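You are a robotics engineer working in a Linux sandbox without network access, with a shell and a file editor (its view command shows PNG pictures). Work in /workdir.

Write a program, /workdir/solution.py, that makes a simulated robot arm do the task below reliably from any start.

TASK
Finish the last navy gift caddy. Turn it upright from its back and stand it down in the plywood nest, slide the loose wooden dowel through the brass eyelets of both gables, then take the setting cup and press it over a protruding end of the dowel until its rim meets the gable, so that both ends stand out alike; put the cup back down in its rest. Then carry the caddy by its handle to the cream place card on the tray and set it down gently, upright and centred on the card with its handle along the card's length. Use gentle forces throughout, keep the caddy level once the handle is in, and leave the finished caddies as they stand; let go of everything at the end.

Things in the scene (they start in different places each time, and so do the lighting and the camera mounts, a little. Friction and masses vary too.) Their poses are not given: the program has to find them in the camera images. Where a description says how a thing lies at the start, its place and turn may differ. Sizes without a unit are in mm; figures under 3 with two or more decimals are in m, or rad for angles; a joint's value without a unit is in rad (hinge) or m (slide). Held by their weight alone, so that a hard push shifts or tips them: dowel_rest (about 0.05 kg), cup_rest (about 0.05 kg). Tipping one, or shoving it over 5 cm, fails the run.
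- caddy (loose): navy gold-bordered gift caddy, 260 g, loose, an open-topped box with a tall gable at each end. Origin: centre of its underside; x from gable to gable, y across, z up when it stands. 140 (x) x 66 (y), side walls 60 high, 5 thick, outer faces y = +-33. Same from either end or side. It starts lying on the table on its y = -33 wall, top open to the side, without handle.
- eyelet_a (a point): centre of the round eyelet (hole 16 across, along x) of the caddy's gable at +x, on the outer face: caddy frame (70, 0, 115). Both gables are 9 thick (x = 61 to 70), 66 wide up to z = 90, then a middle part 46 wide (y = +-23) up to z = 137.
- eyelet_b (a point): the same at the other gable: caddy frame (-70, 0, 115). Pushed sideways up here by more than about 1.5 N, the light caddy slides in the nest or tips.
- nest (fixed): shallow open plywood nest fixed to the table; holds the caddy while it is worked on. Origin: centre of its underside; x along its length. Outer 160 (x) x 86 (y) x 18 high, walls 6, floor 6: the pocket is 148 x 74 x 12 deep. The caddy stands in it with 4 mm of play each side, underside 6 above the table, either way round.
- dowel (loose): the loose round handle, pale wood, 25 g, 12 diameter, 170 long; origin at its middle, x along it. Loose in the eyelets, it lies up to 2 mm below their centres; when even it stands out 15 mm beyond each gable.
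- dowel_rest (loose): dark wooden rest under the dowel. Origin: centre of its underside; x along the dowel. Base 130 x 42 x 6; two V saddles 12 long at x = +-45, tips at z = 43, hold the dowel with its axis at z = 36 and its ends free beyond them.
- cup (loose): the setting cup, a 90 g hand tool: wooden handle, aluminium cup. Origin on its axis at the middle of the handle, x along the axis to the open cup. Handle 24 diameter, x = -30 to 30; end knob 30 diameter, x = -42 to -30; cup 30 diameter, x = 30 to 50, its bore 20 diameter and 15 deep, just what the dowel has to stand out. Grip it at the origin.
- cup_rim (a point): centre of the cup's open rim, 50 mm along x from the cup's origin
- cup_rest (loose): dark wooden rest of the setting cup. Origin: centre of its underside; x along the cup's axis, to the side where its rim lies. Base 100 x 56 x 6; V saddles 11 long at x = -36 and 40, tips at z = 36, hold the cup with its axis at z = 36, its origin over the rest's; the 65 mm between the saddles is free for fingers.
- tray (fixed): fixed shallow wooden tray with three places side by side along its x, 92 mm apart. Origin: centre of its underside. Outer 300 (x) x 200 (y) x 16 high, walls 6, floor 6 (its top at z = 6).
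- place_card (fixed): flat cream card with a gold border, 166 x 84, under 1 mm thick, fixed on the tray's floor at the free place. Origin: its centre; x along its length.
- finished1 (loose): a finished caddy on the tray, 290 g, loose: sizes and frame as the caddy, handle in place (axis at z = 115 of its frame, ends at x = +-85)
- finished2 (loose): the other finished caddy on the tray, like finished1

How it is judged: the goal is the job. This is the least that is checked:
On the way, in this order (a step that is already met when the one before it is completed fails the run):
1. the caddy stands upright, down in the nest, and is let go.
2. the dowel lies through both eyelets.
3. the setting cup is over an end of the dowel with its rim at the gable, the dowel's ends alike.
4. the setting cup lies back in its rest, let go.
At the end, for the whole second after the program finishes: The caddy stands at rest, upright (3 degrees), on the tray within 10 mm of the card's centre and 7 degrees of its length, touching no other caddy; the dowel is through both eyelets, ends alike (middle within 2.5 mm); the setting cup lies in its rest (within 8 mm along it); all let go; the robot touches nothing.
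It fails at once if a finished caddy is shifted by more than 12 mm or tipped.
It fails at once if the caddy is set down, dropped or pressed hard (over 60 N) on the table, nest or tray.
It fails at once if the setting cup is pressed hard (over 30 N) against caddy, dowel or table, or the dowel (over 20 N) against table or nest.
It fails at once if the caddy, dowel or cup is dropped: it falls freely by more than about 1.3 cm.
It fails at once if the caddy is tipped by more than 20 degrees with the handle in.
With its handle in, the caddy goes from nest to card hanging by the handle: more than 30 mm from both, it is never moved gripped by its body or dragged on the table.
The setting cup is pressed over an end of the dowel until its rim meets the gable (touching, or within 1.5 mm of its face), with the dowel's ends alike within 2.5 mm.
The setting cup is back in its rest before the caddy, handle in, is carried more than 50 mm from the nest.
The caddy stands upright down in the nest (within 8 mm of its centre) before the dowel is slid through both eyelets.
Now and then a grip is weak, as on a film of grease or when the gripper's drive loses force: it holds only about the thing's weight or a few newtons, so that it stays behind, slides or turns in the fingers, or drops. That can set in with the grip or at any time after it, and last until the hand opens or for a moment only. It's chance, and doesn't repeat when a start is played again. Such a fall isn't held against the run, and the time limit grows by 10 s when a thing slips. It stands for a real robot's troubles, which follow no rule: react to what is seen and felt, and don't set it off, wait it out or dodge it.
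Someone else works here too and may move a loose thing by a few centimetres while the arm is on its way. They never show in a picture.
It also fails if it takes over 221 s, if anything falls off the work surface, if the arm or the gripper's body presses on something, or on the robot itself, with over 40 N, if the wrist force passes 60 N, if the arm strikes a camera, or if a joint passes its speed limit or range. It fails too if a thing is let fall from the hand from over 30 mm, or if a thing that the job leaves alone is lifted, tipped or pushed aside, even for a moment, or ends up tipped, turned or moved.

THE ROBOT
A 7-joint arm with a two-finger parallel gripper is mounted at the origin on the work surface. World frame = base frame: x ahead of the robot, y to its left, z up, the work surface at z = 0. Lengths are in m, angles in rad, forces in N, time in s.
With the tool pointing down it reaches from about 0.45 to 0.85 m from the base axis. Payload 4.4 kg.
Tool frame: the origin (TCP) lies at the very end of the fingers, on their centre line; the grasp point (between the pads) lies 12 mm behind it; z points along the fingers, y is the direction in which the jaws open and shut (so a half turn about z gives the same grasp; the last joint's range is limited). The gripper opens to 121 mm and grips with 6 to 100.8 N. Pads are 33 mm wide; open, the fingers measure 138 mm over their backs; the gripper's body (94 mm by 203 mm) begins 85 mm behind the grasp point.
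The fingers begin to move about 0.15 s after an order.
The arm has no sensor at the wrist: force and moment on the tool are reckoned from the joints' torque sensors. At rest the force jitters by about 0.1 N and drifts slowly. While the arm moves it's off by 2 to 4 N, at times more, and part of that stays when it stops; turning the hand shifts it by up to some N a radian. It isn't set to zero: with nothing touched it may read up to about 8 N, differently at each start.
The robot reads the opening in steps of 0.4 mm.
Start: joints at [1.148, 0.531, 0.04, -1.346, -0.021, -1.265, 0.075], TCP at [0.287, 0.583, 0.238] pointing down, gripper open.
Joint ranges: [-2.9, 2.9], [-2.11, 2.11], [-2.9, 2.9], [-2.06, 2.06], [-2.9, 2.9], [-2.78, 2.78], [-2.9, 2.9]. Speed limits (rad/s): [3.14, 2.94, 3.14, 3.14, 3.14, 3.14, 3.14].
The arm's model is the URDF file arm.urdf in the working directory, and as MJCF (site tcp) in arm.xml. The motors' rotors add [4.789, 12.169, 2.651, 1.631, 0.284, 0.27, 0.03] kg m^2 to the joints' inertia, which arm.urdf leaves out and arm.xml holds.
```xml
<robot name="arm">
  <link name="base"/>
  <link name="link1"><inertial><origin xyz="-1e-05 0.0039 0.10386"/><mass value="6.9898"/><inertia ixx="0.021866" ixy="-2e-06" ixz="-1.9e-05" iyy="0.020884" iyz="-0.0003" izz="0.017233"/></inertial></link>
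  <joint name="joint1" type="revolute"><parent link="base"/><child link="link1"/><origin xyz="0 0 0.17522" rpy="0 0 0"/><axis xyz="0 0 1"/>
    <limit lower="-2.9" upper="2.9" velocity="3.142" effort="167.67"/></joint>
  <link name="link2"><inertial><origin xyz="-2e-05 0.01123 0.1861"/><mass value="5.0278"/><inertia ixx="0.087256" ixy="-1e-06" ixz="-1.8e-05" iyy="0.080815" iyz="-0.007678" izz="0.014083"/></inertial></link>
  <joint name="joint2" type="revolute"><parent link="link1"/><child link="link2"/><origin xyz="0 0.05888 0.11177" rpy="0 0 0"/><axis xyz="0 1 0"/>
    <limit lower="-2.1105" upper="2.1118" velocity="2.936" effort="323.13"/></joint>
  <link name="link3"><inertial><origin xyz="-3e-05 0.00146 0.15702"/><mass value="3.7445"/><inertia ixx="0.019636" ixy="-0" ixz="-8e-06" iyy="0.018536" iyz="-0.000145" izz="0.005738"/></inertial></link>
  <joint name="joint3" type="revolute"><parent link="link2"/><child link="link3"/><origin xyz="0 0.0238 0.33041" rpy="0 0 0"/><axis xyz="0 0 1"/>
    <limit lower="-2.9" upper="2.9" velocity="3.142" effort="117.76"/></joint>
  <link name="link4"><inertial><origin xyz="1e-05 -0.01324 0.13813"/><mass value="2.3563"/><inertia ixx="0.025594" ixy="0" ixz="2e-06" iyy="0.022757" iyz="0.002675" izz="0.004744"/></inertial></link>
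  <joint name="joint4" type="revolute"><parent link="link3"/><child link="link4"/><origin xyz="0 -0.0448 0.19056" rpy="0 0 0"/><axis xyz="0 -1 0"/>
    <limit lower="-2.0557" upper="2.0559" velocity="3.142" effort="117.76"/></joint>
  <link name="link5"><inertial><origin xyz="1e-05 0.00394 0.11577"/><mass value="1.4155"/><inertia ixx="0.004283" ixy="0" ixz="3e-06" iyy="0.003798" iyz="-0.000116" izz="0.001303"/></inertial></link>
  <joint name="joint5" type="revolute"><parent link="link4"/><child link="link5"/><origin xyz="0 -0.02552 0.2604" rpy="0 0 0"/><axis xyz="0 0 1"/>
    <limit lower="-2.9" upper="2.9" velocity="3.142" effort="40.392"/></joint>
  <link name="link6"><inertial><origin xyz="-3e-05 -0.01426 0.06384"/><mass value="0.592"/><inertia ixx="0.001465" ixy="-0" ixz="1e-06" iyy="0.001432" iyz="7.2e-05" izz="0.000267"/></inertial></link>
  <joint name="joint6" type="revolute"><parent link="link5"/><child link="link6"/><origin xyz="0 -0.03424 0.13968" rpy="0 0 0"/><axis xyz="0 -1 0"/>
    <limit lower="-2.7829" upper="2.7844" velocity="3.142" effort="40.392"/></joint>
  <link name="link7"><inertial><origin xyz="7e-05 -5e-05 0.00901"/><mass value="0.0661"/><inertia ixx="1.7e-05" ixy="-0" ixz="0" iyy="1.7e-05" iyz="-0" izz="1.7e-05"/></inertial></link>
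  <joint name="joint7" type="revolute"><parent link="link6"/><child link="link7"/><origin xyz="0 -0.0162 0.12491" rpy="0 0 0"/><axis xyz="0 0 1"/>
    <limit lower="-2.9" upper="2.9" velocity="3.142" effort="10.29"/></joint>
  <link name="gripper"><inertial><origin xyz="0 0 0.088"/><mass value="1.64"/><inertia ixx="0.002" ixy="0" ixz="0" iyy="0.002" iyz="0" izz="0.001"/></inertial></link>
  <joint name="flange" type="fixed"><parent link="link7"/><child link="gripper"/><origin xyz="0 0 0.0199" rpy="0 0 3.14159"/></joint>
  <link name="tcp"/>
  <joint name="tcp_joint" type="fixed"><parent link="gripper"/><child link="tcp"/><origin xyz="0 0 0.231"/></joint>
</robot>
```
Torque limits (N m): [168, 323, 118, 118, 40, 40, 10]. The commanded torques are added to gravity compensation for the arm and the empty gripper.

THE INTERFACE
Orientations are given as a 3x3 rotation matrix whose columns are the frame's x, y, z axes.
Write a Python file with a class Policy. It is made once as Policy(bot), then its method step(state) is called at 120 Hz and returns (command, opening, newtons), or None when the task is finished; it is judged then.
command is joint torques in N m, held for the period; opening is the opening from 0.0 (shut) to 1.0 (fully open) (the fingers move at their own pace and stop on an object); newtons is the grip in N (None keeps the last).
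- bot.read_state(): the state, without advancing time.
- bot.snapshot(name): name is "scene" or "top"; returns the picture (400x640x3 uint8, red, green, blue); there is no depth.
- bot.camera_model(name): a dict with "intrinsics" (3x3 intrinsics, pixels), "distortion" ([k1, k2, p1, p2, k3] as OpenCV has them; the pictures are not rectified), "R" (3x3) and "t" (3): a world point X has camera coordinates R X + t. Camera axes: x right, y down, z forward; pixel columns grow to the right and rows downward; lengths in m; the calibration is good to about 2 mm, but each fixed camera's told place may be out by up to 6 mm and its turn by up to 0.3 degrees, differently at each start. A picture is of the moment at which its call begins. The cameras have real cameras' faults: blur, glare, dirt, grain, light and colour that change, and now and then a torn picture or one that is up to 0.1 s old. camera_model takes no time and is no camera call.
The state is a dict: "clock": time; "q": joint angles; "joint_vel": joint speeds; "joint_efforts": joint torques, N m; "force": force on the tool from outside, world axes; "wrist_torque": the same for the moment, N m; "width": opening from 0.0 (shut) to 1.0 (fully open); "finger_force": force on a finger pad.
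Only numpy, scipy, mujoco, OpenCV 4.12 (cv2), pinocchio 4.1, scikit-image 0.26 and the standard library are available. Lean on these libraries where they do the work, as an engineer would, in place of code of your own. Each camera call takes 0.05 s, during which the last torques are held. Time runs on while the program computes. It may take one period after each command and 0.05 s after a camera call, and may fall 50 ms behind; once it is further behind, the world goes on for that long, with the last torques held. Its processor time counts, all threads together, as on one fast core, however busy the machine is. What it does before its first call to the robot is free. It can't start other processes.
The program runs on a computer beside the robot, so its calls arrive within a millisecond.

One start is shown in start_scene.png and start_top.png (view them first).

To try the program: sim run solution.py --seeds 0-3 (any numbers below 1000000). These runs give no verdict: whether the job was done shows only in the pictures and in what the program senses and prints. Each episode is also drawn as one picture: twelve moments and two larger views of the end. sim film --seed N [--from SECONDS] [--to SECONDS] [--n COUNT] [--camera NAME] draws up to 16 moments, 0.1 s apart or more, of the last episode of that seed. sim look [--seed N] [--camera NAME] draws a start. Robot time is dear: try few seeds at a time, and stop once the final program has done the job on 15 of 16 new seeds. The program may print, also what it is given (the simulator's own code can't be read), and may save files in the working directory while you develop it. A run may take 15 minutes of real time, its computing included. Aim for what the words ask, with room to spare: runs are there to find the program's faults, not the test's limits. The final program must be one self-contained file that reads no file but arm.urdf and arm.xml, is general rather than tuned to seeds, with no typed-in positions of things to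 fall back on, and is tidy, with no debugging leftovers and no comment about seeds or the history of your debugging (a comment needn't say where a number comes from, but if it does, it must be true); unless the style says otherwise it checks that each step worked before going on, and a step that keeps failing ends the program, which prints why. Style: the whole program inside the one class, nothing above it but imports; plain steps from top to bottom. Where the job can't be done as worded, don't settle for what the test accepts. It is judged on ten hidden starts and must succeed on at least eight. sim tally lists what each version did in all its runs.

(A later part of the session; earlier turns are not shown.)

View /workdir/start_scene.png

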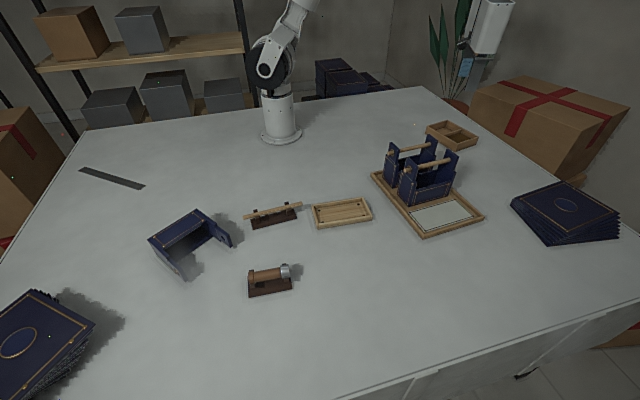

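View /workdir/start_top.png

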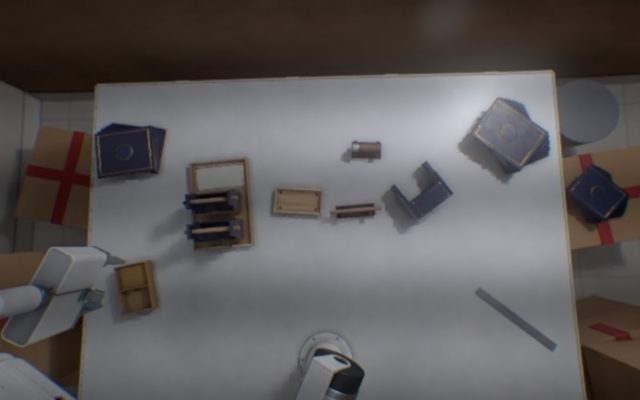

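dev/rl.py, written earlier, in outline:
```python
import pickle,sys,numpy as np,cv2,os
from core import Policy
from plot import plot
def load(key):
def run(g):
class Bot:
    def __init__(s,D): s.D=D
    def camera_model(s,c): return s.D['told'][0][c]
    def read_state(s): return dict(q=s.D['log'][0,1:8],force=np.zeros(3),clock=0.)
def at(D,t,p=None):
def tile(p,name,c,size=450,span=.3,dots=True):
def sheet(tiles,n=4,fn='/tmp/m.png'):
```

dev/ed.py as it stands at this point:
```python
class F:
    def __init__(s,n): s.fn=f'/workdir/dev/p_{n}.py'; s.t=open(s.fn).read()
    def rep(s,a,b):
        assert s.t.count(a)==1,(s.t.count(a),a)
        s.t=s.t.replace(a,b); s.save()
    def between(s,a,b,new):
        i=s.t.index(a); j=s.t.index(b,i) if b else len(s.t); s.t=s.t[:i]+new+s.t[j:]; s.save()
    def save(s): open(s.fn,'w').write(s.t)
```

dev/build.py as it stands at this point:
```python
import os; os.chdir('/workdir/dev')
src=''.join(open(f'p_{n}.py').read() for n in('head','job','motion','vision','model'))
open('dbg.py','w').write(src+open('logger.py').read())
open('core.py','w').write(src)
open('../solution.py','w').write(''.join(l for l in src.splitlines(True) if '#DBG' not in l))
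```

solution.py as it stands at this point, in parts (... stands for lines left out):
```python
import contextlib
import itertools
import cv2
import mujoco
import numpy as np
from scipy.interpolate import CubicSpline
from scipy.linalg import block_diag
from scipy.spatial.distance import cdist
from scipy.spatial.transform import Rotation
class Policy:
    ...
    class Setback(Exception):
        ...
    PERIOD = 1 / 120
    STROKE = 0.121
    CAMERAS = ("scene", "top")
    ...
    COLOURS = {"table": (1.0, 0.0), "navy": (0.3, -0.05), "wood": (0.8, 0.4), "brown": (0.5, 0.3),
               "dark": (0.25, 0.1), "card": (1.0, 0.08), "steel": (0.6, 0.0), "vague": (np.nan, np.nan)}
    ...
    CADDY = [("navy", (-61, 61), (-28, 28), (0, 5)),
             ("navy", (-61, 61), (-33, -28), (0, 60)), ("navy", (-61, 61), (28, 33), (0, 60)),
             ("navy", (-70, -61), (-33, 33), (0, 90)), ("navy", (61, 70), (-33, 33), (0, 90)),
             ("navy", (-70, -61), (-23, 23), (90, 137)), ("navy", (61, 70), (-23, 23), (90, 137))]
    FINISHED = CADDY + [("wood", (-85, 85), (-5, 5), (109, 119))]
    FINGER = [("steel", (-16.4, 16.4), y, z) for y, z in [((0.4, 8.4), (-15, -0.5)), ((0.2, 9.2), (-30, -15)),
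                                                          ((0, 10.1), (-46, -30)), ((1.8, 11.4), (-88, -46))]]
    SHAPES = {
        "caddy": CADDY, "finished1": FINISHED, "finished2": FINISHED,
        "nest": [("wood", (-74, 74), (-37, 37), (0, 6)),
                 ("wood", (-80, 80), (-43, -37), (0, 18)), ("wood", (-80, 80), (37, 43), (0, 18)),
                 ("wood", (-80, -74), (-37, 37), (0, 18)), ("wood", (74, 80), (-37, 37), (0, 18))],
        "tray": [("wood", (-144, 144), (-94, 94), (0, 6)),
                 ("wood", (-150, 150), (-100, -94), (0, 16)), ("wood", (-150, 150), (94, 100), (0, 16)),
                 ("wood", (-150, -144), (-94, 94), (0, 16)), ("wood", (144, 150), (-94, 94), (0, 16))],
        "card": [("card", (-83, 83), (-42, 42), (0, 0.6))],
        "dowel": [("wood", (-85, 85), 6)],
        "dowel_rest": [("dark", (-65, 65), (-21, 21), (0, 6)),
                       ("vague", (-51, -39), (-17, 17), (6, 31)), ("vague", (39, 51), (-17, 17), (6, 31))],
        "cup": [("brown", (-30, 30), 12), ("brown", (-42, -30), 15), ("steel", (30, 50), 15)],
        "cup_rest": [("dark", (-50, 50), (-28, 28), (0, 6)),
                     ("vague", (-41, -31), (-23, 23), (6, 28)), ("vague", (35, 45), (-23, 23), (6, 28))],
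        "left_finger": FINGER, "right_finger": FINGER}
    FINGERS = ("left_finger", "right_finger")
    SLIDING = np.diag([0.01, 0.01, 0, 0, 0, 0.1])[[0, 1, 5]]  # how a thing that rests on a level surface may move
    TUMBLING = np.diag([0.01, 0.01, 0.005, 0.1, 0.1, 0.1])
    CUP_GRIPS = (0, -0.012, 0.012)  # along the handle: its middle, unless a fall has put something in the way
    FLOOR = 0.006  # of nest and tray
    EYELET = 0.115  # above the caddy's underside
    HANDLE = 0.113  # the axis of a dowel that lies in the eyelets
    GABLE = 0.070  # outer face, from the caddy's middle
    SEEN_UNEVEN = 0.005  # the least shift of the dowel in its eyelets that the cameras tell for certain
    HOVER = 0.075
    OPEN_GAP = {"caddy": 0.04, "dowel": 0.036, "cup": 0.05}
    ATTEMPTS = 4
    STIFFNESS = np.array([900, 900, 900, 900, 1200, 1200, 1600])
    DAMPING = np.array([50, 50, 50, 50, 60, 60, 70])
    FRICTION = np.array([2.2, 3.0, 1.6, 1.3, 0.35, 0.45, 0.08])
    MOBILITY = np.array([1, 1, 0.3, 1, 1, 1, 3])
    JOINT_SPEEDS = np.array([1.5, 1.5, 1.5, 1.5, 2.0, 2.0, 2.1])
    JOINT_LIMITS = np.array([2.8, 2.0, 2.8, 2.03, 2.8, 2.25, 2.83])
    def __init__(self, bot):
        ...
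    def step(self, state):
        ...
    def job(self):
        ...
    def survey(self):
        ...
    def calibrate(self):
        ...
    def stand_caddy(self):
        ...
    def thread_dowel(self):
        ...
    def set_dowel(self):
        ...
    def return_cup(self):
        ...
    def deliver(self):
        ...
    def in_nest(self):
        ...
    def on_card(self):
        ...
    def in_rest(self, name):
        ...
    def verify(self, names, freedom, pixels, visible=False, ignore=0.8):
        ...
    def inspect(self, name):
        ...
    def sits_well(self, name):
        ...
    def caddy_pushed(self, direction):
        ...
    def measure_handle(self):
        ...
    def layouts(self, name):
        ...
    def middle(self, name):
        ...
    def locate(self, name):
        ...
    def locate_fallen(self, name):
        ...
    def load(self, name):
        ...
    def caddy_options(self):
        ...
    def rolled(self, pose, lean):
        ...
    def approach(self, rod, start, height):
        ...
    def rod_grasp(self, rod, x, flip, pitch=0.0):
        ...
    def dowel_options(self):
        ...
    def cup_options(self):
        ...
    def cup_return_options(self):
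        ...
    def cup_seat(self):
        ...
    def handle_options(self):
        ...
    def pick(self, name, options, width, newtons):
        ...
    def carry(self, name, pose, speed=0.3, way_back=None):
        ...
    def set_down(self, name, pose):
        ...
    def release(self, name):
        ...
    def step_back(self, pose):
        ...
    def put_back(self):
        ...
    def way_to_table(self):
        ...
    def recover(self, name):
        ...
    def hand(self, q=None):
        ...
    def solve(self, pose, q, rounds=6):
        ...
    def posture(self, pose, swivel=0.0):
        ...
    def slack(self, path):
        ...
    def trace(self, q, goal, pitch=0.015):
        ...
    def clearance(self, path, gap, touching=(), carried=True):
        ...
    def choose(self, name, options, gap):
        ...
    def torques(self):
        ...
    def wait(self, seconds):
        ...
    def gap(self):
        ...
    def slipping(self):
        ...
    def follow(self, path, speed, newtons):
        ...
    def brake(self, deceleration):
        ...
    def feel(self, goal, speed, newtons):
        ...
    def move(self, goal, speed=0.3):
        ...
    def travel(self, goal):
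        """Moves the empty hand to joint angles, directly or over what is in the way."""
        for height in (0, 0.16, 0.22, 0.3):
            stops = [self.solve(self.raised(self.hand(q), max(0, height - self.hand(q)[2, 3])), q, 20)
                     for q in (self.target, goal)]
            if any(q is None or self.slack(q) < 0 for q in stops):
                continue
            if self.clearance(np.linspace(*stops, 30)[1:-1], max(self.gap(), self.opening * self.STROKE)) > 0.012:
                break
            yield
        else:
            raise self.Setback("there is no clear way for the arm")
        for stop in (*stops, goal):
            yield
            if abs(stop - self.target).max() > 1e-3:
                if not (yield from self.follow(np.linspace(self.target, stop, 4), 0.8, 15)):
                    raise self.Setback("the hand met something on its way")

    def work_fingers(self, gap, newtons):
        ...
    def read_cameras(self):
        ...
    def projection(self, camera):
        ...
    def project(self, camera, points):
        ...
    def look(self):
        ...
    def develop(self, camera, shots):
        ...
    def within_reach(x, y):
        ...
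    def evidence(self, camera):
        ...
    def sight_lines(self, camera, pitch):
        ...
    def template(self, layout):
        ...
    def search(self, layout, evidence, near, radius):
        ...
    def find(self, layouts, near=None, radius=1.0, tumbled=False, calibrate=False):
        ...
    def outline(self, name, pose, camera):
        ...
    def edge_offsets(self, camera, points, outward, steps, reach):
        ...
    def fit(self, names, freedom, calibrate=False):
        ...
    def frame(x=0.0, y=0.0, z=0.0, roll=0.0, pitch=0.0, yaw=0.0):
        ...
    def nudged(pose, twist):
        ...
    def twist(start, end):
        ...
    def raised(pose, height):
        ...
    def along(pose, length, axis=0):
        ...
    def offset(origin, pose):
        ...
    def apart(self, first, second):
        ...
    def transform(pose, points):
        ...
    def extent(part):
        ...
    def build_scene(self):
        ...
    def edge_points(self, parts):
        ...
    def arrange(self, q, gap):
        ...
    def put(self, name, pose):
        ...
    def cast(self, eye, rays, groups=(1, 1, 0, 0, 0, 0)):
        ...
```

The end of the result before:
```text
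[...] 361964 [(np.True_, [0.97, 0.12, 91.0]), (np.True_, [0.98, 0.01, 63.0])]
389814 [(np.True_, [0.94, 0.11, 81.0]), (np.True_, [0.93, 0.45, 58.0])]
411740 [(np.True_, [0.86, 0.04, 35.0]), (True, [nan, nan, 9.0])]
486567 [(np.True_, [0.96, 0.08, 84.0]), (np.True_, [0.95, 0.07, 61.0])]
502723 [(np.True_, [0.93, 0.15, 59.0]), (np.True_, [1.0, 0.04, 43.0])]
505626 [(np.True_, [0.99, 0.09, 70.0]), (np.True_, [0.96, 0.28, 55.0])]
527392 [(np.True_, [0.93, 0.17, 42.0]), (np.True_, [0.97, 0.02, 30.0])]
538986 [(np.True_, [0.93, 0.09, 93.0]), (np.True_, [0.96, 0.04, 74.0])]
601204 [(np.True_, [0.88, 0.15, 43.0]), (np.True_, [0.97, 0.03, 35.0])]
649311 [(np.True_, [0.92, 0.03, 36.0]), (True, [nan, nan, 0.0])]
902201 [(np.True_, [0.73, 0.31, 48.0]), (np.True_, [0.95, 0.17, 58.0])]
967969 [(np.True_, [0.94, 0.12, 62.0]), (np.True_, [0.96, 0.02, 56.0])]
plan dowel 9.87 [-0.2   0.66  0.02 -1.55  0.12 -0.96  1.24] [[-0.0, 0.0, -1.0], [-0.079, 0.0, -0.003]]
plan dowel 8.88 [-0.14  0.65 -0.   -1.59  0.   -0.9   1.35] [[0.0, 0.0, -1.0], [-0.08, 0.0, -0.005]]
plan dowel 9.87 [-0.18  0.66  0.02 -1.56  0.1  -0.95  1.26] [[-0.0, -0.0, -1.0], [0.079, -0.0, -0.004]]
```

```bash
cd /workdir && echo '{"411740":[["dowel",5,0,0.12,12.1,1]],"538986":[["dowel",3,0.3,0.25,11.95,1]]}' > dev/inject.json && sim run dev/dbg.py --seeds 110,2
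```

```text
seed 110: ran (120.46 s)
  peaks (forces smoothed over 0.04 s; joint_speed as a share of its limit): {'wrist_N': 4.72, 'joint_speed': 0.65}
  printed:
    KEY 411740
    INJECT ['dowel', 5, 0, 0.12, 12.1, 1] 47.6
    49.6 s: trying to slide the dowel through the eyelets, but the dowel has moved in the fingers.
    119.2 s: the finished caddy stands on the card.
seed 2: ran (166.28 s)
  peaks (forces smoothed over 0.04 s; joint_speed as a share of its limit): {'wrist_N': 4.63, 'joint_speed': 0.65}; upsets: ['caddy was moved 19 mm at 12.8 s']
  printed:
    KEY 538986
    46.0 s: trying to slide the dowel through the eyelets, but the dowel slipped in the fingers.
    INJECT ['dowel', 3, 0.3, 0.25, 11.95, 1] 62.1
    64.2 s: trying to slide the dowel through the eyelets, but the dowel has moved in the fingers.
    87.7 s: trying to slide the dowel through the eyelets, but the dowel slipped in the fingers.
    165.0 s: the finished caddy stands on the card.
seed 2 drawn, picture: /workdir/pics/film_65_2.png
seed 110 drawn, picture: /workdir/pics/film_65_110.png
2 run
```

```bash
cd /workdir && sim film --seed 110 --from 47 --to 75 --n 16 --camera scene; sim film --seed 2 --from 61 --to 112 --n 16 --camera scene; T=60 python dev/rl.py 538986 | grep -v "fit " | head -50
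```

```text
picture: /workdir/pics/part_6_110.png
picture: /workdir/pics/part_7_2.png
60.9 gap 11.212 29.999
77.2 find ['dowel_rest', 'dowel'] [((0.99), 0.76), ((0.85), 0.64), ((0.82), 0.61)]
77.2 recovered dowel [-0.18  0.98  0.    0.54 -0.98 -0.18  0.   -0.26  0.    0.    1.    0.01]
80.3 plan dowel 9.270 [-0.51  0.64 -0.   -1.62  0.   -0.88  1.24] [[-0.0, -0.0, -1.0], [0.08, -0.0, -0.005]]
84.8 find ['dowel'] [((0.99), 0.75), ((0.88), 0.66)]
84.8 moved dowel True 2.402
86.2 gap 11.212 30.000
99.7 find ['dowel_rest', 'dowel'] [((0.99), 0.73), ((0.82), 0.62)]
99.7 recovered dowel [-0.18  0.98  0.    0.51 -0.98 -0.18  0.   -0.38  0.    0.    1.    0.01]
102.8 plan dowel 9.370 [-0.69  0.72  0.01 -1.45 -0.01 -0.97  1.08] [[-0.0, -0.0, -1.0], [0.08, -0.0, -0.005]]
107.7 find ['dowel'] [((0.99), 0.71), ((0.87), 0.58), ((0.8), 0.58)]
107.7 moved dowel True 0.583
109.2 gap 11.212 30.000
115.4 pushed -0.466
119.8 pushed -0.414
123.6 handle 9.000 8.224
123.6 DONE slide the dowel through the eyelets
123.8 plan cup 2.720 [ 0.1   0.71 -0.52 -1.61  0.65 -0.69  0.89] [[-0.0, -0.296, -0.955], [-0.0, -0.004, -0.011]]
126.2 find ['cup_rest', 'cup'] [((0.96), 0.49), ((0.19), 0.41), ((0.33), 0.38)]
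126.2 moved cup True 0.423
127.7 gap 23.584 29.999
134.2 pushed -0.070
135.1 pushed 1.129
137.9 handle 0.000 0.148
137.9 DONE set the dowel with the cup
138.0 cup seat 0 9.143
138.0 cup seat 0.150 5.117
138.0 cup seat -0.150 13.979
138.0 cup seat 0.300 1.650
138.0 cup seat -0.300 14.545
138.0 cup seat -0.500 12.340
140.7 set down cup 0.543
144.1 DONE put the cup back
144.2 plan caddy 2.300 [ 0.02  0.77  0.05 -1.15  0.07 -1.65  1.8 ] [[-0.0, -0.435, -0.9], [0.0, -0.009, 0.095]]
146.9 find ['caddy', 'dowel'] [((0.5), 0.29), ((0.45), 0.28), ((0.75), 0.27)]
146.9 moved caddy True 5.593
149.0 find ['caddy', 'dowel'] [((0.92), 0.58)]
149.0 relocated caddy [-0.25 -0.01  0.    0.   -0.   -1.95]
149.1 plan caddy 2.240 [ 0.02  0.77  0.05 -1.15  0.07 -1.65  1.8 ] [[0.0, -0.435, -0.9], [0.0, -0.009, 0.095]]
151.3 find ['caddy', 'dowel'] [((0.86), 0.3), ((0.44), 0.28), ((0.41), 0.27)]
151.3 moved caddy True 0.344
152.8 gap 11.212 39.999
161.9 set down caddy -4.193
165.0 handle 0.000 -1.855
165.0 DONE carry the caddy to the card
```

View /workdir/pics/part_6_110.png

View /workdir/pics/part_7_2.png

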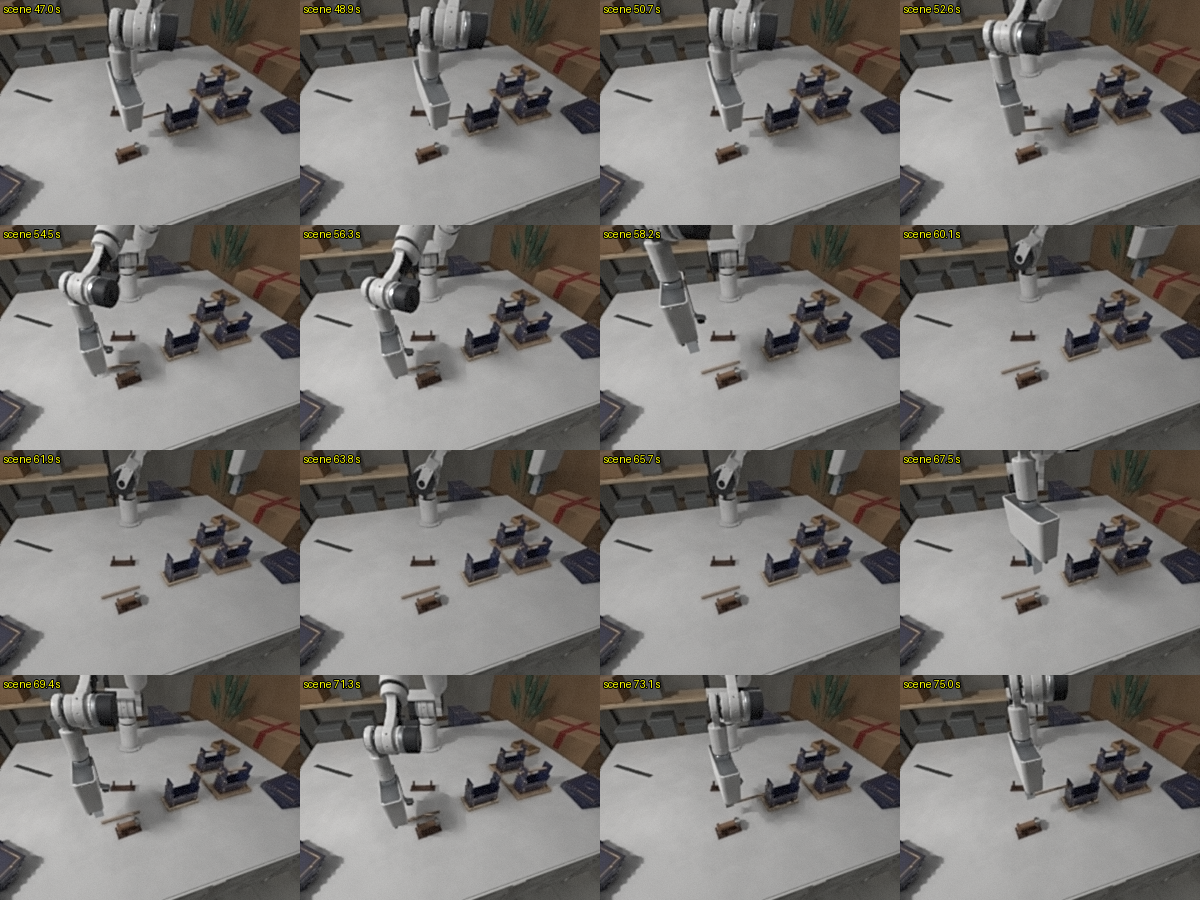

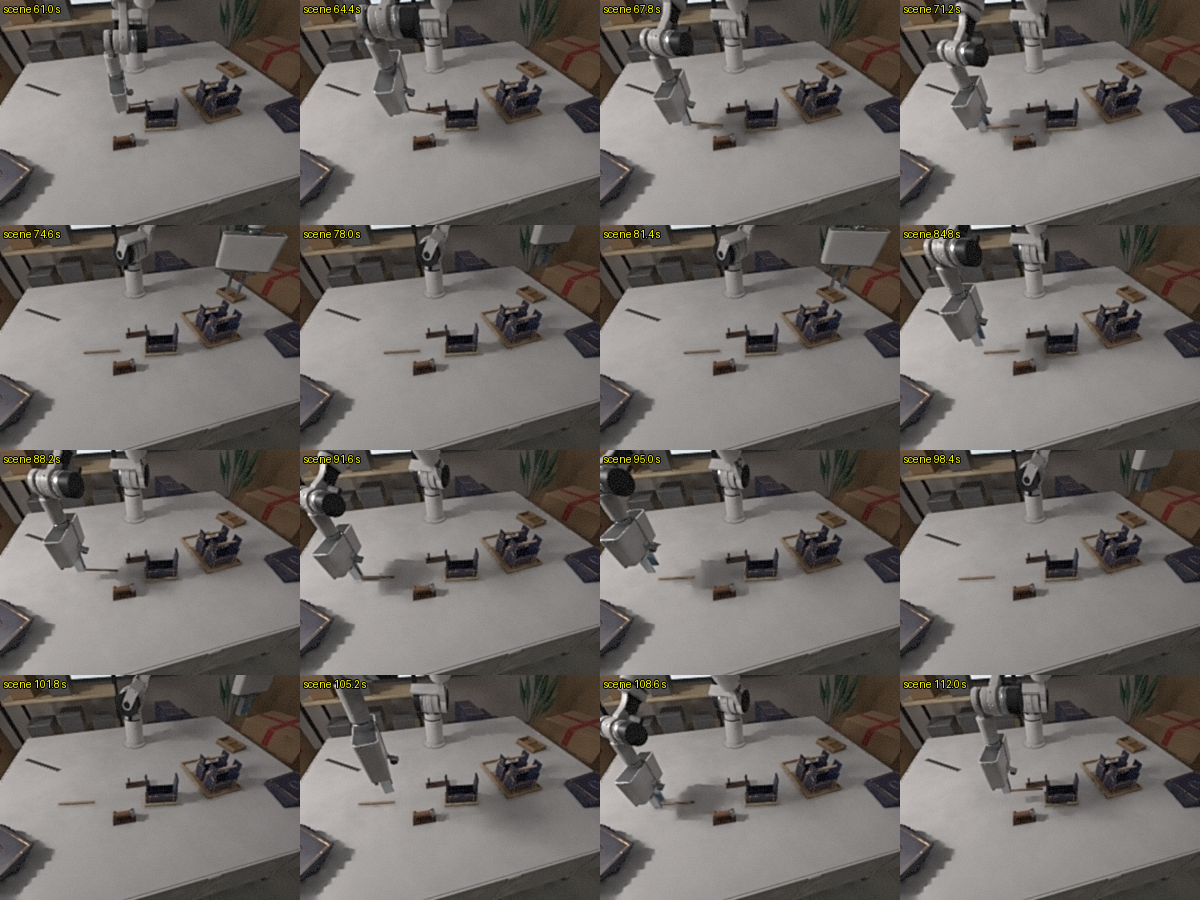

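```bash
cd /workdir && echo '{}' > dev/inject.json; python - <<'E'
import sys; sys.path.insert(0,'dev')
from rl import *
L=load('538986')['log']
for a,b in ((45.6,46.6),(87.2,88.4),(109,112)):
    M=L[(L[:,0]>a)&(L[:,0]<b)]; M=M[::len(M)//12]; print(M[:,0]); print(M[:,21]*121); print(M[:,22]); print()
E
sim run solution.py --seeds 112-115
```

```text
[45.61 45.68 45.76 45.83 45.91 45.98 46.06 46.13 46.21 46.28 46.36 46.43 46.51 46.58]
[35.96 28.22 16.62 11.21 11.21 11.6  11.99 11.99 11.99 11.99 11.99 11.99 11.99 11.99]
[ 0.    0.    0.   30.   30.   12.57  2.16  1.91  1.9   1.9   1.9   1.9   1.9   1.9 ]

[87.23 87.38 87.47 87.56 87.65 87.74 87.83 87.92 88.02 88.11 88.2  88.29 88.38]
[11.21 11.21 11.21 11.21 11.21 11.21 11.21 11.21 11.21 11.21 11.21 11.21 11.21]
[30.   30.   30.   30.   30.11 30.   30.   30.   30.   30.   30.   30.   30.  ]

[109.01 109.22 109.44 109.66 109.92 110.39 110.61 110.83 111.04 111.26 111.47 111.69 111.91]
[16.62 11.21 11.21 11.21 11.21 11.21 11.21 11.21 11.21 11.21 11.21 11.21 11.21]
[ 0. 30. 30. 30. 30. 30. 30. 30. 30. 30. 30. 30. 30.]

seed 112: ran (107.47 s, 0.05 s of it while the program computed)
  peaks (forces smoothed over 0.04 s; joint_speed as a share of its limit): {'wrist_N': 11.37, 'joint_speed': 0.65}
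  printed:
    82.2 s: trying to carry the caddy to the card, but the caddy slipped in the fingers.
    106.2 s: the finished caddy stands on the card.
seed 113: ran (95.4 s)
  peaks (forces smoothed over 0.04 s; joint_speed as a share of its limit): {'wrist_N': 5.51, 'joint_speed': 0.66}
  printed:
    94.1 s: the finished caddy stands on the card.
seed 114: ran (106.6 s, 0.05 s of it while the program computed)
  peaks (forces smoothed over 0.04 s; joint_speed as a share of its limit): {'wrist_N': 4.17, 'joint_speed': 0.66}
  printed:
    75.4 s: trying to carry the caddy to the card, but the caddy slipped in the fingers.
    93.7 s: trying to carry the caddy to the card, but the caddy slipped in the fingers.
    105.3 s: the finished caddy stands on the card.
seed 115: ran (30.6 s, 0.05 s of it while the program computed)
  peaks (forces smoothed over 0.04 s; joint_speed as a share of its limit): {'wrist_N': 4.36, 'joint_speed': 0.65}
  printed:
    29.3 s: trying to stand the caddy in the nest, but a move is out of the arm's reach.
    29.3 s: trying to stand the caddy in the nest, but a move is out of the arm's reach.
    29.3 s: trying to stand the caddy in the nest, but a move is out of the arm's reach.
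    29.3 s: trying to stand the caddy in the nest, but a move is out of the arm's reach.
    Stopped: could not stand the caddy in the nest in 4 attempts.
seed 112 drawn, picture: /workdir/pics/film_69_112.png
seed 113 drawn, picture: /workdir/pics/film_69_113.png
seed 114 drawn, picture: /workdir/pics/film_69_114.png
seed 115 drawn, picture: /workdir/pics/film_69_115.png
4 run
```

```bash
cd /workdir && cp pics/film_69_115.png /tmp/f115.png; sim run dev/dbg.py --seeds 115; K=$(ls -t dev/data | head -1 | tr -dc 0-9); T=9 python dev/rl.py $K | head -50;  python - <<'E'
import sys; sys.path.insert(0,'dev')
from rl import *
L=load('538986')['log']
M=L[(L[:,0]>87.5)&(L[:,0]<87.8)]; print(M[:,0]); print(M[:,21]*121); print(M[:,22]); print()
E
```

View /workdir/pics/film_69_115.png

```text
seed 115: ran (30.6 s, 0.05 s of it while the program computed)
  peaks (forces smoothed over 0.04 s; joint_speed as a share of its limit): {'wrist_N': 4.36, 'joint_speed': 0.65}
  printed:
    KEY 423005
    29.3 s: trying to stand the caddy in the nest, but a move is out of the arm's reach.
    29.3 s: trying to stand the caddy in the nest, but a move is out of the arm's reach.
    29.3 s: trying to stand the caddy in the nest, but a move is out of the arm's reach.
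    29.3 s: trying to stand the caddy in the nest, but a move is out of the arm's reach.
    Stopped: could not stand the caddy in the nest in 4 attempts.
seed 115 drawn, picture: /workdir/pics/film_70_115.png
1 run
9.1 fit left_finger 0 0.975 0.000 59 [-0. -0.  0.  0.  0.  0.]
9.2 fit tray 3 0.924 0.664 484 [ 1.3  -2.18  0.    0.    0.    3.74]
9.2 fit finished1 3 0.925 0.831 359 [-3.36 -1.44 -0.    0.    0.    3.21]
9.3 fit finished2 3 0.913 0.896 226 [-2.96 -1.15 -0.    0.    0.    5.21]
9.3 fit nest 3 0.886 1.005 180 [3.14 1.24 0.   0.   0.   2.86]
9.4 fit caddy 3 0.880 1.251 190 [2.12 0.   3.3  0.   0.79 0.  ]
9.4 fit dowel_rest 3 0.977 0.929 263 [2.84 2.12 0.   0.   0.   0.4 ]
9.5 fit cup_rest 3 0.994 1.435 177 [ 3.36  1.08  0.    0.    0.   -0.48]
9.5 fit dowel 1 0.966 0.076 161 [-0.2  0.   0.   0.   0.   0. ]
9.5 DONE calibrate the cameras
10.2 plan caddy 4.510 [-0.06  0.79 -0.13 -1.63 -0.75 -0.97  2.21] [[0.0, -0.766, -0.643], [-0.066, -0.009, 0.08]]
14.4 fit caddy 3 0.858 0.103 117 [-0.08  0.    0.24  0.   -1.86 -0.  ]
14.5 fit caddy 3 0.159 0.949 95 [  2.83   0.     1.3    0.   -34.29  -0.  ]
14.5 fit caddy 3 0.124 1.729 90 [ 1.25  0.   -2.53  0.   34.71  0.  ]
14.5 find ['caddy'] [((0.86), 0.41), ((0.16), 0.35), ((0.12), 0.33)]
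14.5 moved caddy True 0.318
16.1 gap 8.892 45.000
17.0 fit caddy 3 0.882 0.167 100 [ 0.    0.26  0.66 -7.33 -0.    0.  ]
24.6 fit caddy 3 0.974 0.279 49 [ 0.   -0.8   0.67 -7.12 -0.   -0.  ]
28.6 set down caddy -0.119
[87.51 87.52 87.53 87.53 87.54 87.55 87.56 87.57 87.58 87.58 87.59 87.6  87.61 87.62 87.62 87.63 87.64 87.65 87.66 87.67 87.67 87.68 87.69 87.7  87.71 87.72 87.72 87.73 87.74 87.75 87.76 87.77 87.78
 87.78 87.79]
[11.21 11.21 11.21 11.21 11.21 11.21 11.21 11.21 11.21 11.21 11.21 11.6  11.6  11.6  11.6  11.6  11.6  11.21 11.21 11.21 11.21 11.21 11.21 11.21 11.21 11.21 11.21 11.21 11.21 11.21 11.21 11.21 11.21
 11.21 11.21]
[30.   30.   30.   30.   30.   30.   30.   30.   30.   30.   22.45 16.81 12.58  9.42  7.55  6.48  5.82 30.11 30.06 30.02 30.01 30.   30.   30.   30.   30.   30.   30.   30.   30.   30.   30.   30.
 30.   30.  ]
```

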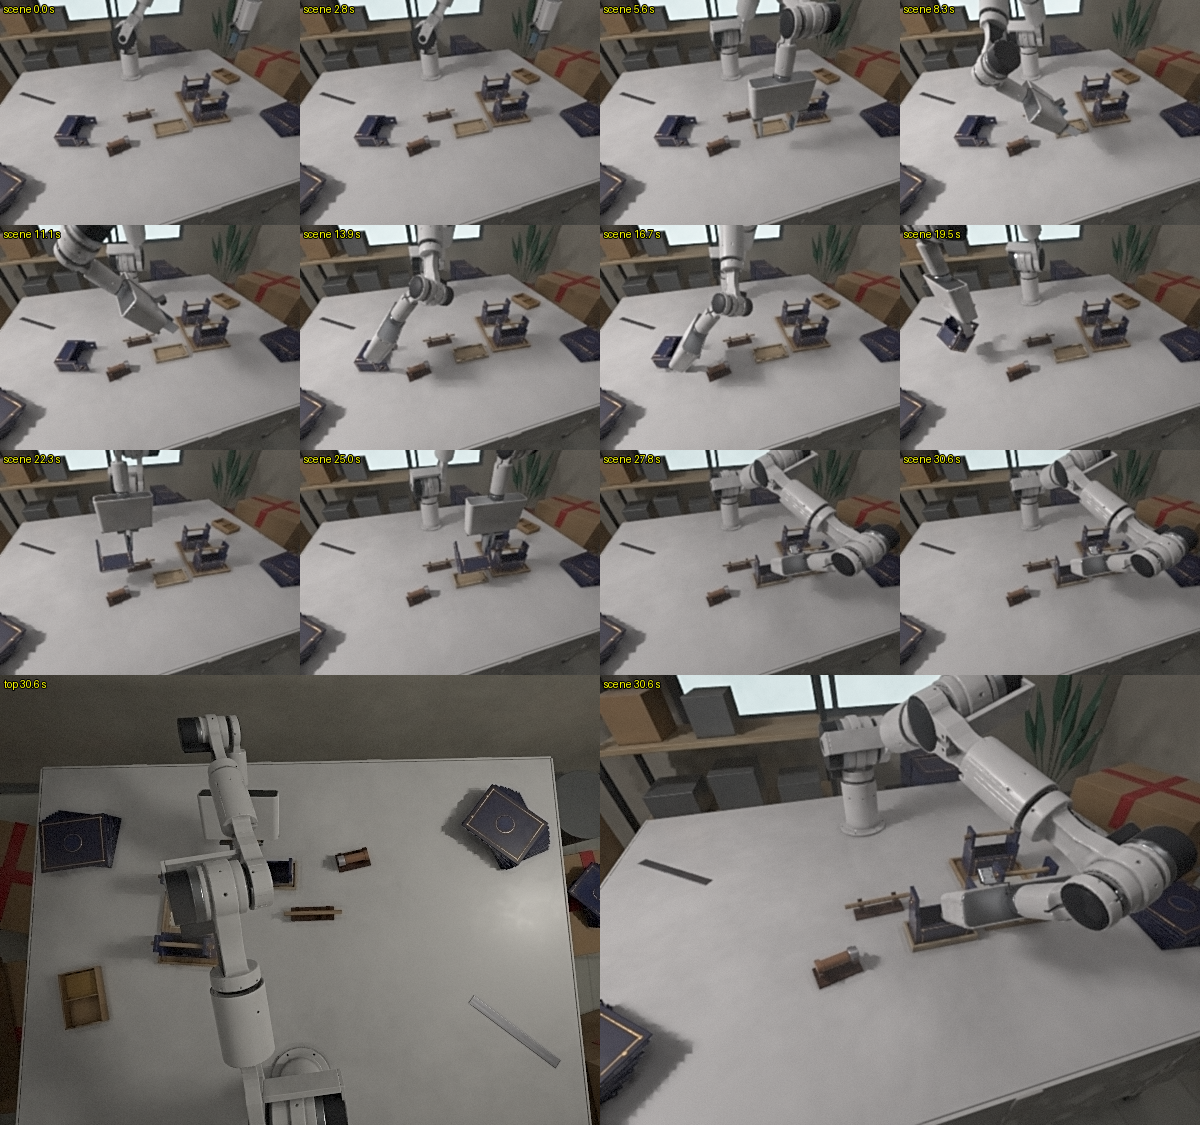

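```bash
cd /workdir/dev && cat > dry.py <<'E'
from rl import *
import mujoco,collections
d=pickle.load(open('dev/data/s_524385.pkl','rb'))
class B:
    def camera_model(s,c): return d['cam'][c]
    def read_state(s): return dict(d['st'])
class Dry(Policy):
    def note(s,*a): pass
    def look(s): return; yield
    def fit(s,*a,**k): return 1.,0.; yield
    def find(s,*a,**k): return True; yield
    def survey(s): return; yield
    def caddy_pushed(s,d): return .001; yield
    def slipping(s): return False
    def work_fingers(s,gap,n):
        s.opening=gap/.121; s.state['width']=(gap or s.w)/.121; return; yield
    def pick(s,n,o,w,N): s.w=w; return (yield from Policy.pick(s,n,o,w,N))
    def follow(s,path,speed,n):
        f=sys._getframe(1); names=[]
        while f: names.append(f.f_code.co_name); f=f.f_back
        tag='/'.join(x for x in names[:4] if x not in('feel','move','run','job','<module>'))
        P=np.vstack([np.linspace(a,b,8) for a,b in zip(path,path[1:])]) if len(path)==4 else path
        c=s.clearance(P,s.gap(),list(s.poses),carried=False)
        if c<s.worst[0]: s.worst=(c,tag)
        s.least=min(s.least,(s.slack(path),tag)); s.target=path[-1].copy(); return True; yield
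PS=[pickle.load(open(f'dev/data/poses_{i}.pkl','rb')) for i in range(16)]
PS+=[[v for v in load(k)['view'] if v['t']>10][0]['poses'] for k in '486567 411740 423005'.split()]
rng=np.random.default_rng(int(sys.argv[1])); p=Dry(B()); N=int(sys.argv[2]); k=0; C=collections.Counter()
groups=[['caddy'],['nest'],['dowel','dowel_rest'],['cup','cup_rest'],['tray','card','finished1','finished2']]
def sep(p):
    p.held={}; p.arrange(p.home,.1); g=[[i for i in range(p.scene.ngeom) if p.owner[i] in G] for G in groups]
    return min(mujoco.mj_geomDistance(p.scene,p.scene_data,a,b,.1,None) for i in range(5) for j in range(i) for a in g[i] for b in g[j])
while k<N:
    p.poses={}; p.threaded=False; base=rng.integers(len(PS))
    for G in groups:
        src=PS[base if rng.random()<.5 else rng.integers(len(PS))]; c=p.frame(*src[G[0]][:2,3])
        j=p.frame(*rng.normal(0,.015 if G==['caddy'] else .008,2))@c@p.frame(yaw=rng.normal(0,.05))@np.linalg.inv(c)
        for n in G: p.poses[n]=j@src[n]
    if k==0: p.poses=dict(PS[-1])
    elif sep(p)<.02: continue
    k+=1; desc=' '.join(f"{n}{np.r_[p.poses[n][:2,3]*1e3,np.degrees(np.arctan2(p.poses[n][1,0],p.poses[n][0,0]))].round()}" for n in('caddy','nest','dowel','cup','card'))
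    p.target=p.home.copy(); p.state['width']=p.opening=1.; p.worst=(1,''); p.least=(9,''); r='ok'
    for a in (p.calibrate,p.stand_caddy,p.thread_dowel,p.set_dowel,p.return_cup,p.deliver):
        try:
            run(a())
            if a!=p.calibrate and not p.held and rng.random()<.3: run(p.travel(np.r_[p.home[:6],p.target[6]]))
        except Exception as e: r=f'{a.__name__}: {e!r}'; break
    C[r]+=1
    if r!='ok' or p.worst[0]<0 or p.least[0]<.03: print(k,desc,r,f'{p.worst[0]*1e3:.1f} {p.worst[1]} {p.least[0]:.2f} {p.least[1]}')
print(C)
E
nproc; for i in 1 2 3 4; do OMP_NUM_THREADS=1 python dry.py $i 50 > /tmp/dry$i.txt 2>&1 & done; wait; cat /tmp/dry?.txt; grep -n "def choose" -A48 p_motion.py
```

```text
4
1 caddy[ 491. -407.  164.] nest[592.  84.  88.] dowel[473. -44.  91.] cup[ 635. -171.  102.] card[475. 303. -94.] stand_caddy: Setback('there is no clear way for the arm') 13.6 pick/pick 0.00 release/set_down
12 caddy[ 506. -300.  105.] nest[625. 101.  95.] dowel[451. -73. -90.] cup[ 660. -130.   80.] card[508. 387. -89.] stand_caddy: Setback('there is no clear way to move the caddy') 15.0 travel/calibrate 0.68 travel/calibrate
21 caddy[ 476. -386.  157.] nest[642.  10.  84.] dowel[475.   1. -83.] cup[ 668. -161.   93.] card[404. 404.  87.] stand_caddy: Setback('there is no clear way for the arm') 13.0 pick/pick 0.09 release/set_down
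29 caddy[ 481. -288.  103.] nest[488.  97.  79.] dowel[ 441. -130.   80.] cup[ 680. -107.   93.] card[410. 316.  96.] stand_caddy: Setback('there is no clear way for the arm') 15.0 travel/calibrate 0.32 travel/calibrate
34 caddy[ 464. -344.  137.] nest[616.  83. 100.] dowel[471.  14. -85.] cup[ 689. -219.  109.] card[592. 359. -82.] ok 11.3 pick/pick 0.03 travel/step_back/stand_caddy
43 caddy[ 508. -359.  180.] nest[634.  10.  84.] dowel[ 457. -102.  -90.] cup[ 679. -144.   99.] card[490. 386. -93.] stand_caddy: Setback('there is no clear way for the arm') 12.4 pick/pick 0.12 release/set_down
45 caddy[ 464. -349.  174.] nest[544.  25.  94.] dowel[456.   1. -85.] cup[ 675. -218.  110.] card[479. 399. -91.] thread_dowel: Setback('there is no clear way to move the dowel') 13.0 pick/pick 0.17 carry/stand_caddy
Counter({'ok': 44, "stand_caddy: Setback('there is no clear way for the arm')": 4, "stand_caddy: Setback('there is no clear way to move the caddy')": 1, "thread_dowel: Setback('there is no clear way to move the dowel')": 1})
1 caddy[ 491. -407.  164.] nest[592.  84.  88.] dowel[473. -44.  91.] cup[ 635. -171.  102.] card[475. 303. -94.] stand_caddy: Setback('there is no clear way for the arm') 13.6 pick/pick 0.00 release/set_down
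2 caddy[ 509. -305.  162.] nest[561.  61.  96.] dowel[482.   4. -83.] cup[ 664. -127.   83.] card[370. 349.  87.] ok 13.6 pick/pick 0.00 travel/step_back/stand_caddy
7 caddy[ 525. -363.  117.] nest[521.  48.  81.] dowel[ 423. -138.   77.] cup[ 687. -138.   83.] card[556. 292. -95.] ok 14.8 pick/pick 0.00 travel/step_back/stand_caddy
20 caddy[ 545. -348.  152.] nest[596.   1.  93.] dowel[467. -76.  97.] cup[ 704. -100.   92.] card[369. 352.  90.] ok -52.4 set_down/return_cup 0.15 travel/step_back/stand_caddy
44 caddy[ 507. -398.  167.] nest[627.  -1.  88.] dowel[487.   4. -91.] cup[ 660. -199.  101.] card[411. 391.  90.] ok 13.0 pick/pick 0.02 travel/step_back/stand_caddy
Counter({'ok': 49, "stand_caddy: Setback('there is no clear way for the arm')": 1})
1 caddy[ 491. -407.  164.] nest[592.  84.  88.] dowel[473. -44.  91.] cup[ 635. -171.  102.] card[475. 303. -94.] stand_caddy: Setback('there is no clear way for the arm') 13.6 pick/pick 0.00 release/set_down
3 caddy[ 461. -356.  147.] nest[635.  16.  88.] dowel[429. -87. -87.] cup[ 659. -210.  101.] card[484. 387. -87.] ok 13.0 pick/pick 0.01 travel/step_back/stand_caddy
7 caddy[ 470. -307.  131.] nest[597.  84.  78.] dowel[416. -74.  85.] cup[665. -75.  86.] card[474. 415. -85.] ok -86.3 carry/set_dowel 0.08 travel/step_back/stand_caddy
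9 caddy[ 447. -347.  131.] nest[592.  26.  81.] dowel[481.  25. -89.] cup[ 693. -130.   80.] card[596. 340. -89.] thread_dowel: Setback('there is no clear way to move the dowel') 13.0 pick/pick 0.10 travel/step_back/stand_caddy
10 caddy[ 483. -362.  172.] nest[657.   4.  92.] dowel[468.  -2. -92.] cup[ 680. -217.  101.] card[473. 384. -96.] stand_caddy: Setback('there is no clear way for the arm') 13.0 pick/pick 0.03 release/set_down
17 caddy[ 462. -347.  141.] nest[643.  14.  90.] dowel[445. -99.  77.] cup[ 661. -204.  104.] card[416. 322.  93.] stand_caddy: Setback('there is no clear way for the arm') 13.0 pick/pick 0.10 release/set_down
19 caddy[ 515. -405.  122.] nest[587.  11.  81.] dowel[430. -74.  87.] cup[ 665. -162.   95.] card[409. 393.  90.] ok 13.0 pick/pick 0.01 travel/pick/pick/stand_caddy
23 caddy[ 517. -362.  121.] nest[632.  60.  81.] dowel[438. -84. -91.] cup[ 648. -117.   82.] card[643. 293. -93.] stand_caddy: Setback('there is no clear way for the arm') 13.0 pick/pick 0.13 release/set_down
27 caddy[ 517. -380.  160.] nest[589.  29.  78.] dowel[ 463. -135.  -86.] cup[ 648. -167.   92.] card[466. 391. -87.] stand_caddy: Setback('there is no clear way for the arm') 13.6 pick/pick 0.10 release/set_down
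34 caddy[ 487. -281.  108.] nest[637.  13.  86.] dowel[ 453. -100.   82.] cup[ 650. -188.  103.] card[361. 332.  93.] stand_caddy: Setback('there is no clear way for the arm') 11.6 pick/pick 0.05 travel/pick/pick/stand_caddy
Counter({'ok': 43, "stand_caddy: Setback('there is no clear way for the arm')": 6, "thread_dowel: Setback('there is no clear way to move the dowel')": 1})
1 caddy[ 491. -407.  164.] nest[592.  84.  88.] dowel[473. -44.  91.] cup[ 635. -171.  102.] card[475. 303. -94.] stand_caddy: Setback('there is no clear way for the arm') 13.6 pick/pick 0.00 release/set_down
13 caddy[ 488. -306.  162.] nest[580. 113.  97.] dowel[433. -74.  87.] cup[ 662. -177.   93.] card[479. 413. -93.] stand_caddy: Setback('there is no clear way for the arm') 13.6 pick/pick 0.02 release/set_down
18 caddy[ 478. -357.  106.] nest[565. 103.  94.] dowel[471. -89.  77.] cup[ 671. -193.   98.] card[385. 361.  91.] stand_caddy: Setback('there is no clear way for the arm') 15.0 travel/calibrate 0.53 travel/calibrate
29 caddy[ 497. -319.  109.] nest[588.  86.  85.] dowel[450. -62.  99.] cup[ 654. -120.   82.] card[552. 298. -93.] stand_caddy: Setback('there is no clear way for the arm') 11.2 pick/pick 0.07 carry/stand_caddy
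30 caddy[ 526. -322.  113.] nest[595. 120. -91.] dowel[468. -97.  82.] cup[ 694. -189.   78.] card[464. 389. -89.] stand_caddy: Setback("a move is out of the arm's reach") 13.6 pick/pick 0.02 carry/stand_caddy
33 caddy[ 555. -333.  150.] nest[592.  -7.  94.] dowel[471.   9. -87.] cup[ 692. -138.   86.] card[588. 336. -90.] thread_dowel: Setback('there is no clear way to move the dowel') 13.0 pick/pick 0.15 travel/step_back/stand_caddy
49 caddy[ 519. -335.  118.] nest[619.  37.  79.] dowel[ 441. -117.  -74.] cup[ 664. -195.  103.] card[477. 402. -97.] ok 12.4 pick/pick 0.02 travel/pick/pick/stand_caddy
Counter({'ok': 44, "stand_caddy: Setback('there is no clear way for the arm')": 4, 'stand_caddy: Setback("a move is out of the arm\'s reach")': 1, "thread_dowel: Setback('there is no clear way to move the dowel')": 1})
70:    def choose(self, name, options, gap):
71-        """Rehearses each (grasp, route, penalty) for a thing; returns the best and the joint angles above its grasp.
72-
73-        The grasp is the tool's pose in the thing's frame. The route is the thing's poses: its first leg
74-        lifts it off its support and its last leg puts it in place.
75-        """
76-        best = None
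77-        load = self.load(name)
78-        options = [(cost + abs(swivel), swivel, grasp, route)
79-                   for grasp, route, cost in options for swivel in (0, -0.7, 0.7)]
80-        for cost, swivel, grasp, route in sorted(options, key=lambda option: option[0]):
81-            if best and cost + 0.5 > best[0]:
82-                break
83-            pose = self.poses[name] @ grasp
84-            above = self.posture(self.raised(pose, self.HOVER), swivel)
85-            if above is None:
86-                continue
87-            legs = [[above]]
88-            for goal in [pose] + [stop @ grasp for stop in route]:
89-                legs.append(self.trace(legs[-1][-1], goal, 0.04))
90-                if legs[-1] is None:
91-                    break
92-            yield
93-            if legs[-1] is None:
94-                continue
95-            path = np.vstack(legs)
96-            cost += 0.3 * (abs(above - self.target).max() + abs(np.diff(path, axis=0)).max(1).sum())
97-            cost += 8 * max(0, 0.25 - self.slack(path))
98-            if best and cost > best[0]:
99-                continue
100-            room = [self.clearance(legs[1], gap, load)]
101-            self.held = {part: np.linalg.inv(pose) @ self.poses[part] for part in load}
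102-            room += [self.clearance(leg, 0.015, [], carried=leg is not legs[2] and leg is not legs[-1])
103-                     for leg in legs[2:]]
104-            self.held = {}
105-            yield
106-            cost += 300 * sum(max(0, 0.01 - distance) for distance in room)
107-            if min(room) > 0.0005 and (best is None or cost < best[0]):
108-                best = cost, grasp, route, above
109-        if best is None:
110-            raise self.Setback(f"there is no clear way to move the {name}")
111-        self.note("plan", name, round(best[0], 2), best[3].round(2), best[1][:3, 2:].T.round(3).tolist()) #DBG
112-        return best[1:]
113-
114-    # ------------------------------------------------------------------ moving
115-
116-    def torques(self):
117-        """Computed-torque control with friction feed-forward and an integral term."""
118-        data = self.arm_data
```

```bash
cd /workdir/dev && python - <<'E'
from ed import F
m=F('motion')
m.between('''            legs = [[above]]''','''            yield
            if legs[-1] is None:''','''            stops = [pose] + [stop @ grasp for stop in route]
            legs = [[above]]
            for goal in stops + [self.raised(stops[-1], self.HOVER)]:
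                legs.append(self.trace(legs[-1][-1], goal, 0.04))
                if legs[-1] is None:
                    break
''')
m.rep('''            cost += 8 * max(0, 0.25 - self.slack(path))
''','''            cost += np.interp(self.slack(path), [0, 0.07, 0.25], [8, 1.5, 0])
''')
m.rep('''            room += [self.clearance(leg, 0.015, [], carried=leg is not legs[2] and leg is not legs[-1])
                     for leg in legs[2:]]''','''            room += [self.clearance(leg, 0.015, carried=leg is not legs[2] and leg is not legs[-2])
                     for leg in legs[2:-1]]''')
m.rep('''lifts it off its support and its last leg puts it in place.''','''lifts it off its support and its last leg puts it in place, from where the hand must be able to rise.''')
m.between('''        for height in (0, 0.16, 0.22, 0.3):''','''        else:
            raise self.Setback("there is no clear way for the arm")''','''        gap, ends = max(self.gap(), self.opening * self.STROKE), (self.target, goal)
        for righting, height in itertools.product((0, 0.5, 1), (0, 0.16, 0.22, 0.3)):
            stops = []
            for q in ends:
                hand = self.hand(q)
                lift = np.r_[0, 0, max(0, height - hand[2, 3]), righting * np.cross(hand[:3, 2], [0, 0, -1])]
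                stops.append(self.solve(self.nudged(hand, lift), q, 20))
            if any(q is None or self.slack(q) < 0 for q in stops):
                continue
            if righting and self.clearance(np.linspace(ends, stops, 8)[1:].reshape(-1, 7), gap) < 0.003:
                continue
            if self.clearance(np.linspace(*stops, 30)[1:-1], gap) > 0.012:
                break
            yield
''')
m.rep('''directly or over what is in the way."""''','''directly or else higher up and, if need be, pointing more downward."""''')
E
cd ..; python dev/build.py; cd dev; sed -i "s/^    C\[r\]+=1/    C[r]+=1\n    if r!='ok' or p.worst[0]<0: pickle.dump((P0,p.poses,p.target,p.held,p.threaded),open(f'\/tmp\/dry_{sys.argv[1]}_{k}.pkl','wb'))/; s/^    p.target=p.home.copy();/    P0=dict(p.poses); p.target=p.home.copy();/" dry.py;  for i in 1 2 3 4; do OMP_NUM_THREADS=1 python dry.py $i 60 > /tmp/dry$i.txt 2>&1 & done; wait; cat /tmp/dry?.txt
```

```text
16 caddy[ 491. -377. -179.] nest[616.  42.  82.] dowel[505. -92.  93.] cup[ 693. -142.   81.] card[514. 387. -94.] ok 13.0 pick/pick 0.03 travel/step_back/stand_caddy
41 caddy[ 464. -349.  174.] nest[544.  25.  94.] dowel[456.   1. -85.] cup[ 675. -218.  110.] card[479. 399. -91.] thread_dowel: Setback('there is no clear way to move the dowel') 13.0 pick/pick 0.17 carry/stand_caddy
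59 caddy[ 466. -305.  130.] nest[628.  80.  98.] dowel[464. -68.  78.] cup[ 656. -142.   96.] card[625. 366. -87.] ok -29.1 carry/stand_caddy 0.17 carry/set_dowel
Counter({'ok': 59, "thread_dowel: Setback('there is no clear way to move the dowel')": 1})
9 caddy[ 495. -316.  105.] nest[536.  31. 104.] dowel[432. -79.  87.] cup[ 675. -161.   94.] card[634. 280. -92.] ok -192.9 set_down/stand_caddy 0.11 travel/step_back/stand_caddy
43 caddy[ 507. -398.  167.] nest[627.  -1.  88.] dowel[487.   4. -91.] cup[ 660. -199.  101.] card[411. 391.  90.] ok 13.0 pick/pick 0.02 travel/step_back/stand_caddy
50 caddy[ 504. -352.  130.] nest[604. -30.  91.] dowel[467. -76.  98.] cup[717. -88.  94.] card[605. 370. -89.] ok -55.8 release/set_down 0.19 carry/thread_dowel
Counter({'ok': 60})
4 caddy[ 522. -324.  154.] nest[626.  80. 100.] dowel[444. -81. -79.] cup[708. -96.  95.] card[429. 320.  94.] ok 13.0 pick/pick 0.03 travel/step_back/stand_caddy
20 caddy[ 509. -318.  113.] nest[569.  66.  86.] dowel[437. -31.  89.] cup[ 667. -129.   80.] card[351. 335.  94.] ok 13.0 pick/pick 0.00 travel/pick/pick/stand_caddy
46 caddy[ 516. -370.  168.] nest[616.  68. 103.] dowel[ 455. -111.  -88.] cup[ 635. -173.  106.] card[484. 305. -94.] stand_caddy: Setback('there is no clear way to move the caddy') 15.0 travel/calibrate 0.68 travel/calibrate
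55 caddy[ 501. -407.  157.] nest[602. -16.  95.] dowel[436. -25.  84.] cup[ 715. -106.   91.] card[415. 321.  88.] ok -51.7 set_down/return_cup 0.14 travel/step_back/stand_caddy
Counter({'ok': 59, "stand_caddy: Setback('there is no clear way to move the caddy')": 1})
12 caddy[ 488. -306.  162.] nest[580. 113.  97.] dowel[433. -74.  87.] cup[ 662. -177.   93.] card[479. 413. -93.] ok -110.7 carry/stand_caddy 0.12 travel/step_back/stand_caddy
38 caddy[ 452. -369.  141.] nest[627.   8.  82.] dowel[446. -79. -82.] cup[719. -91.  87.] card[380. 335.  89.] ok -50.9 set_down/return_cup 0.18 carry/stand_caddy
60 caddy[ 484. -287.  163.] nest[573.  71.  76.] dowel[409. -91.  74.] cup[ 649. -133.   97.] card[430. 412.  86.] ok 13.6 pick/pick 0.01 travel/step_back/stand_caddy
Counter({'ok': 60})
```

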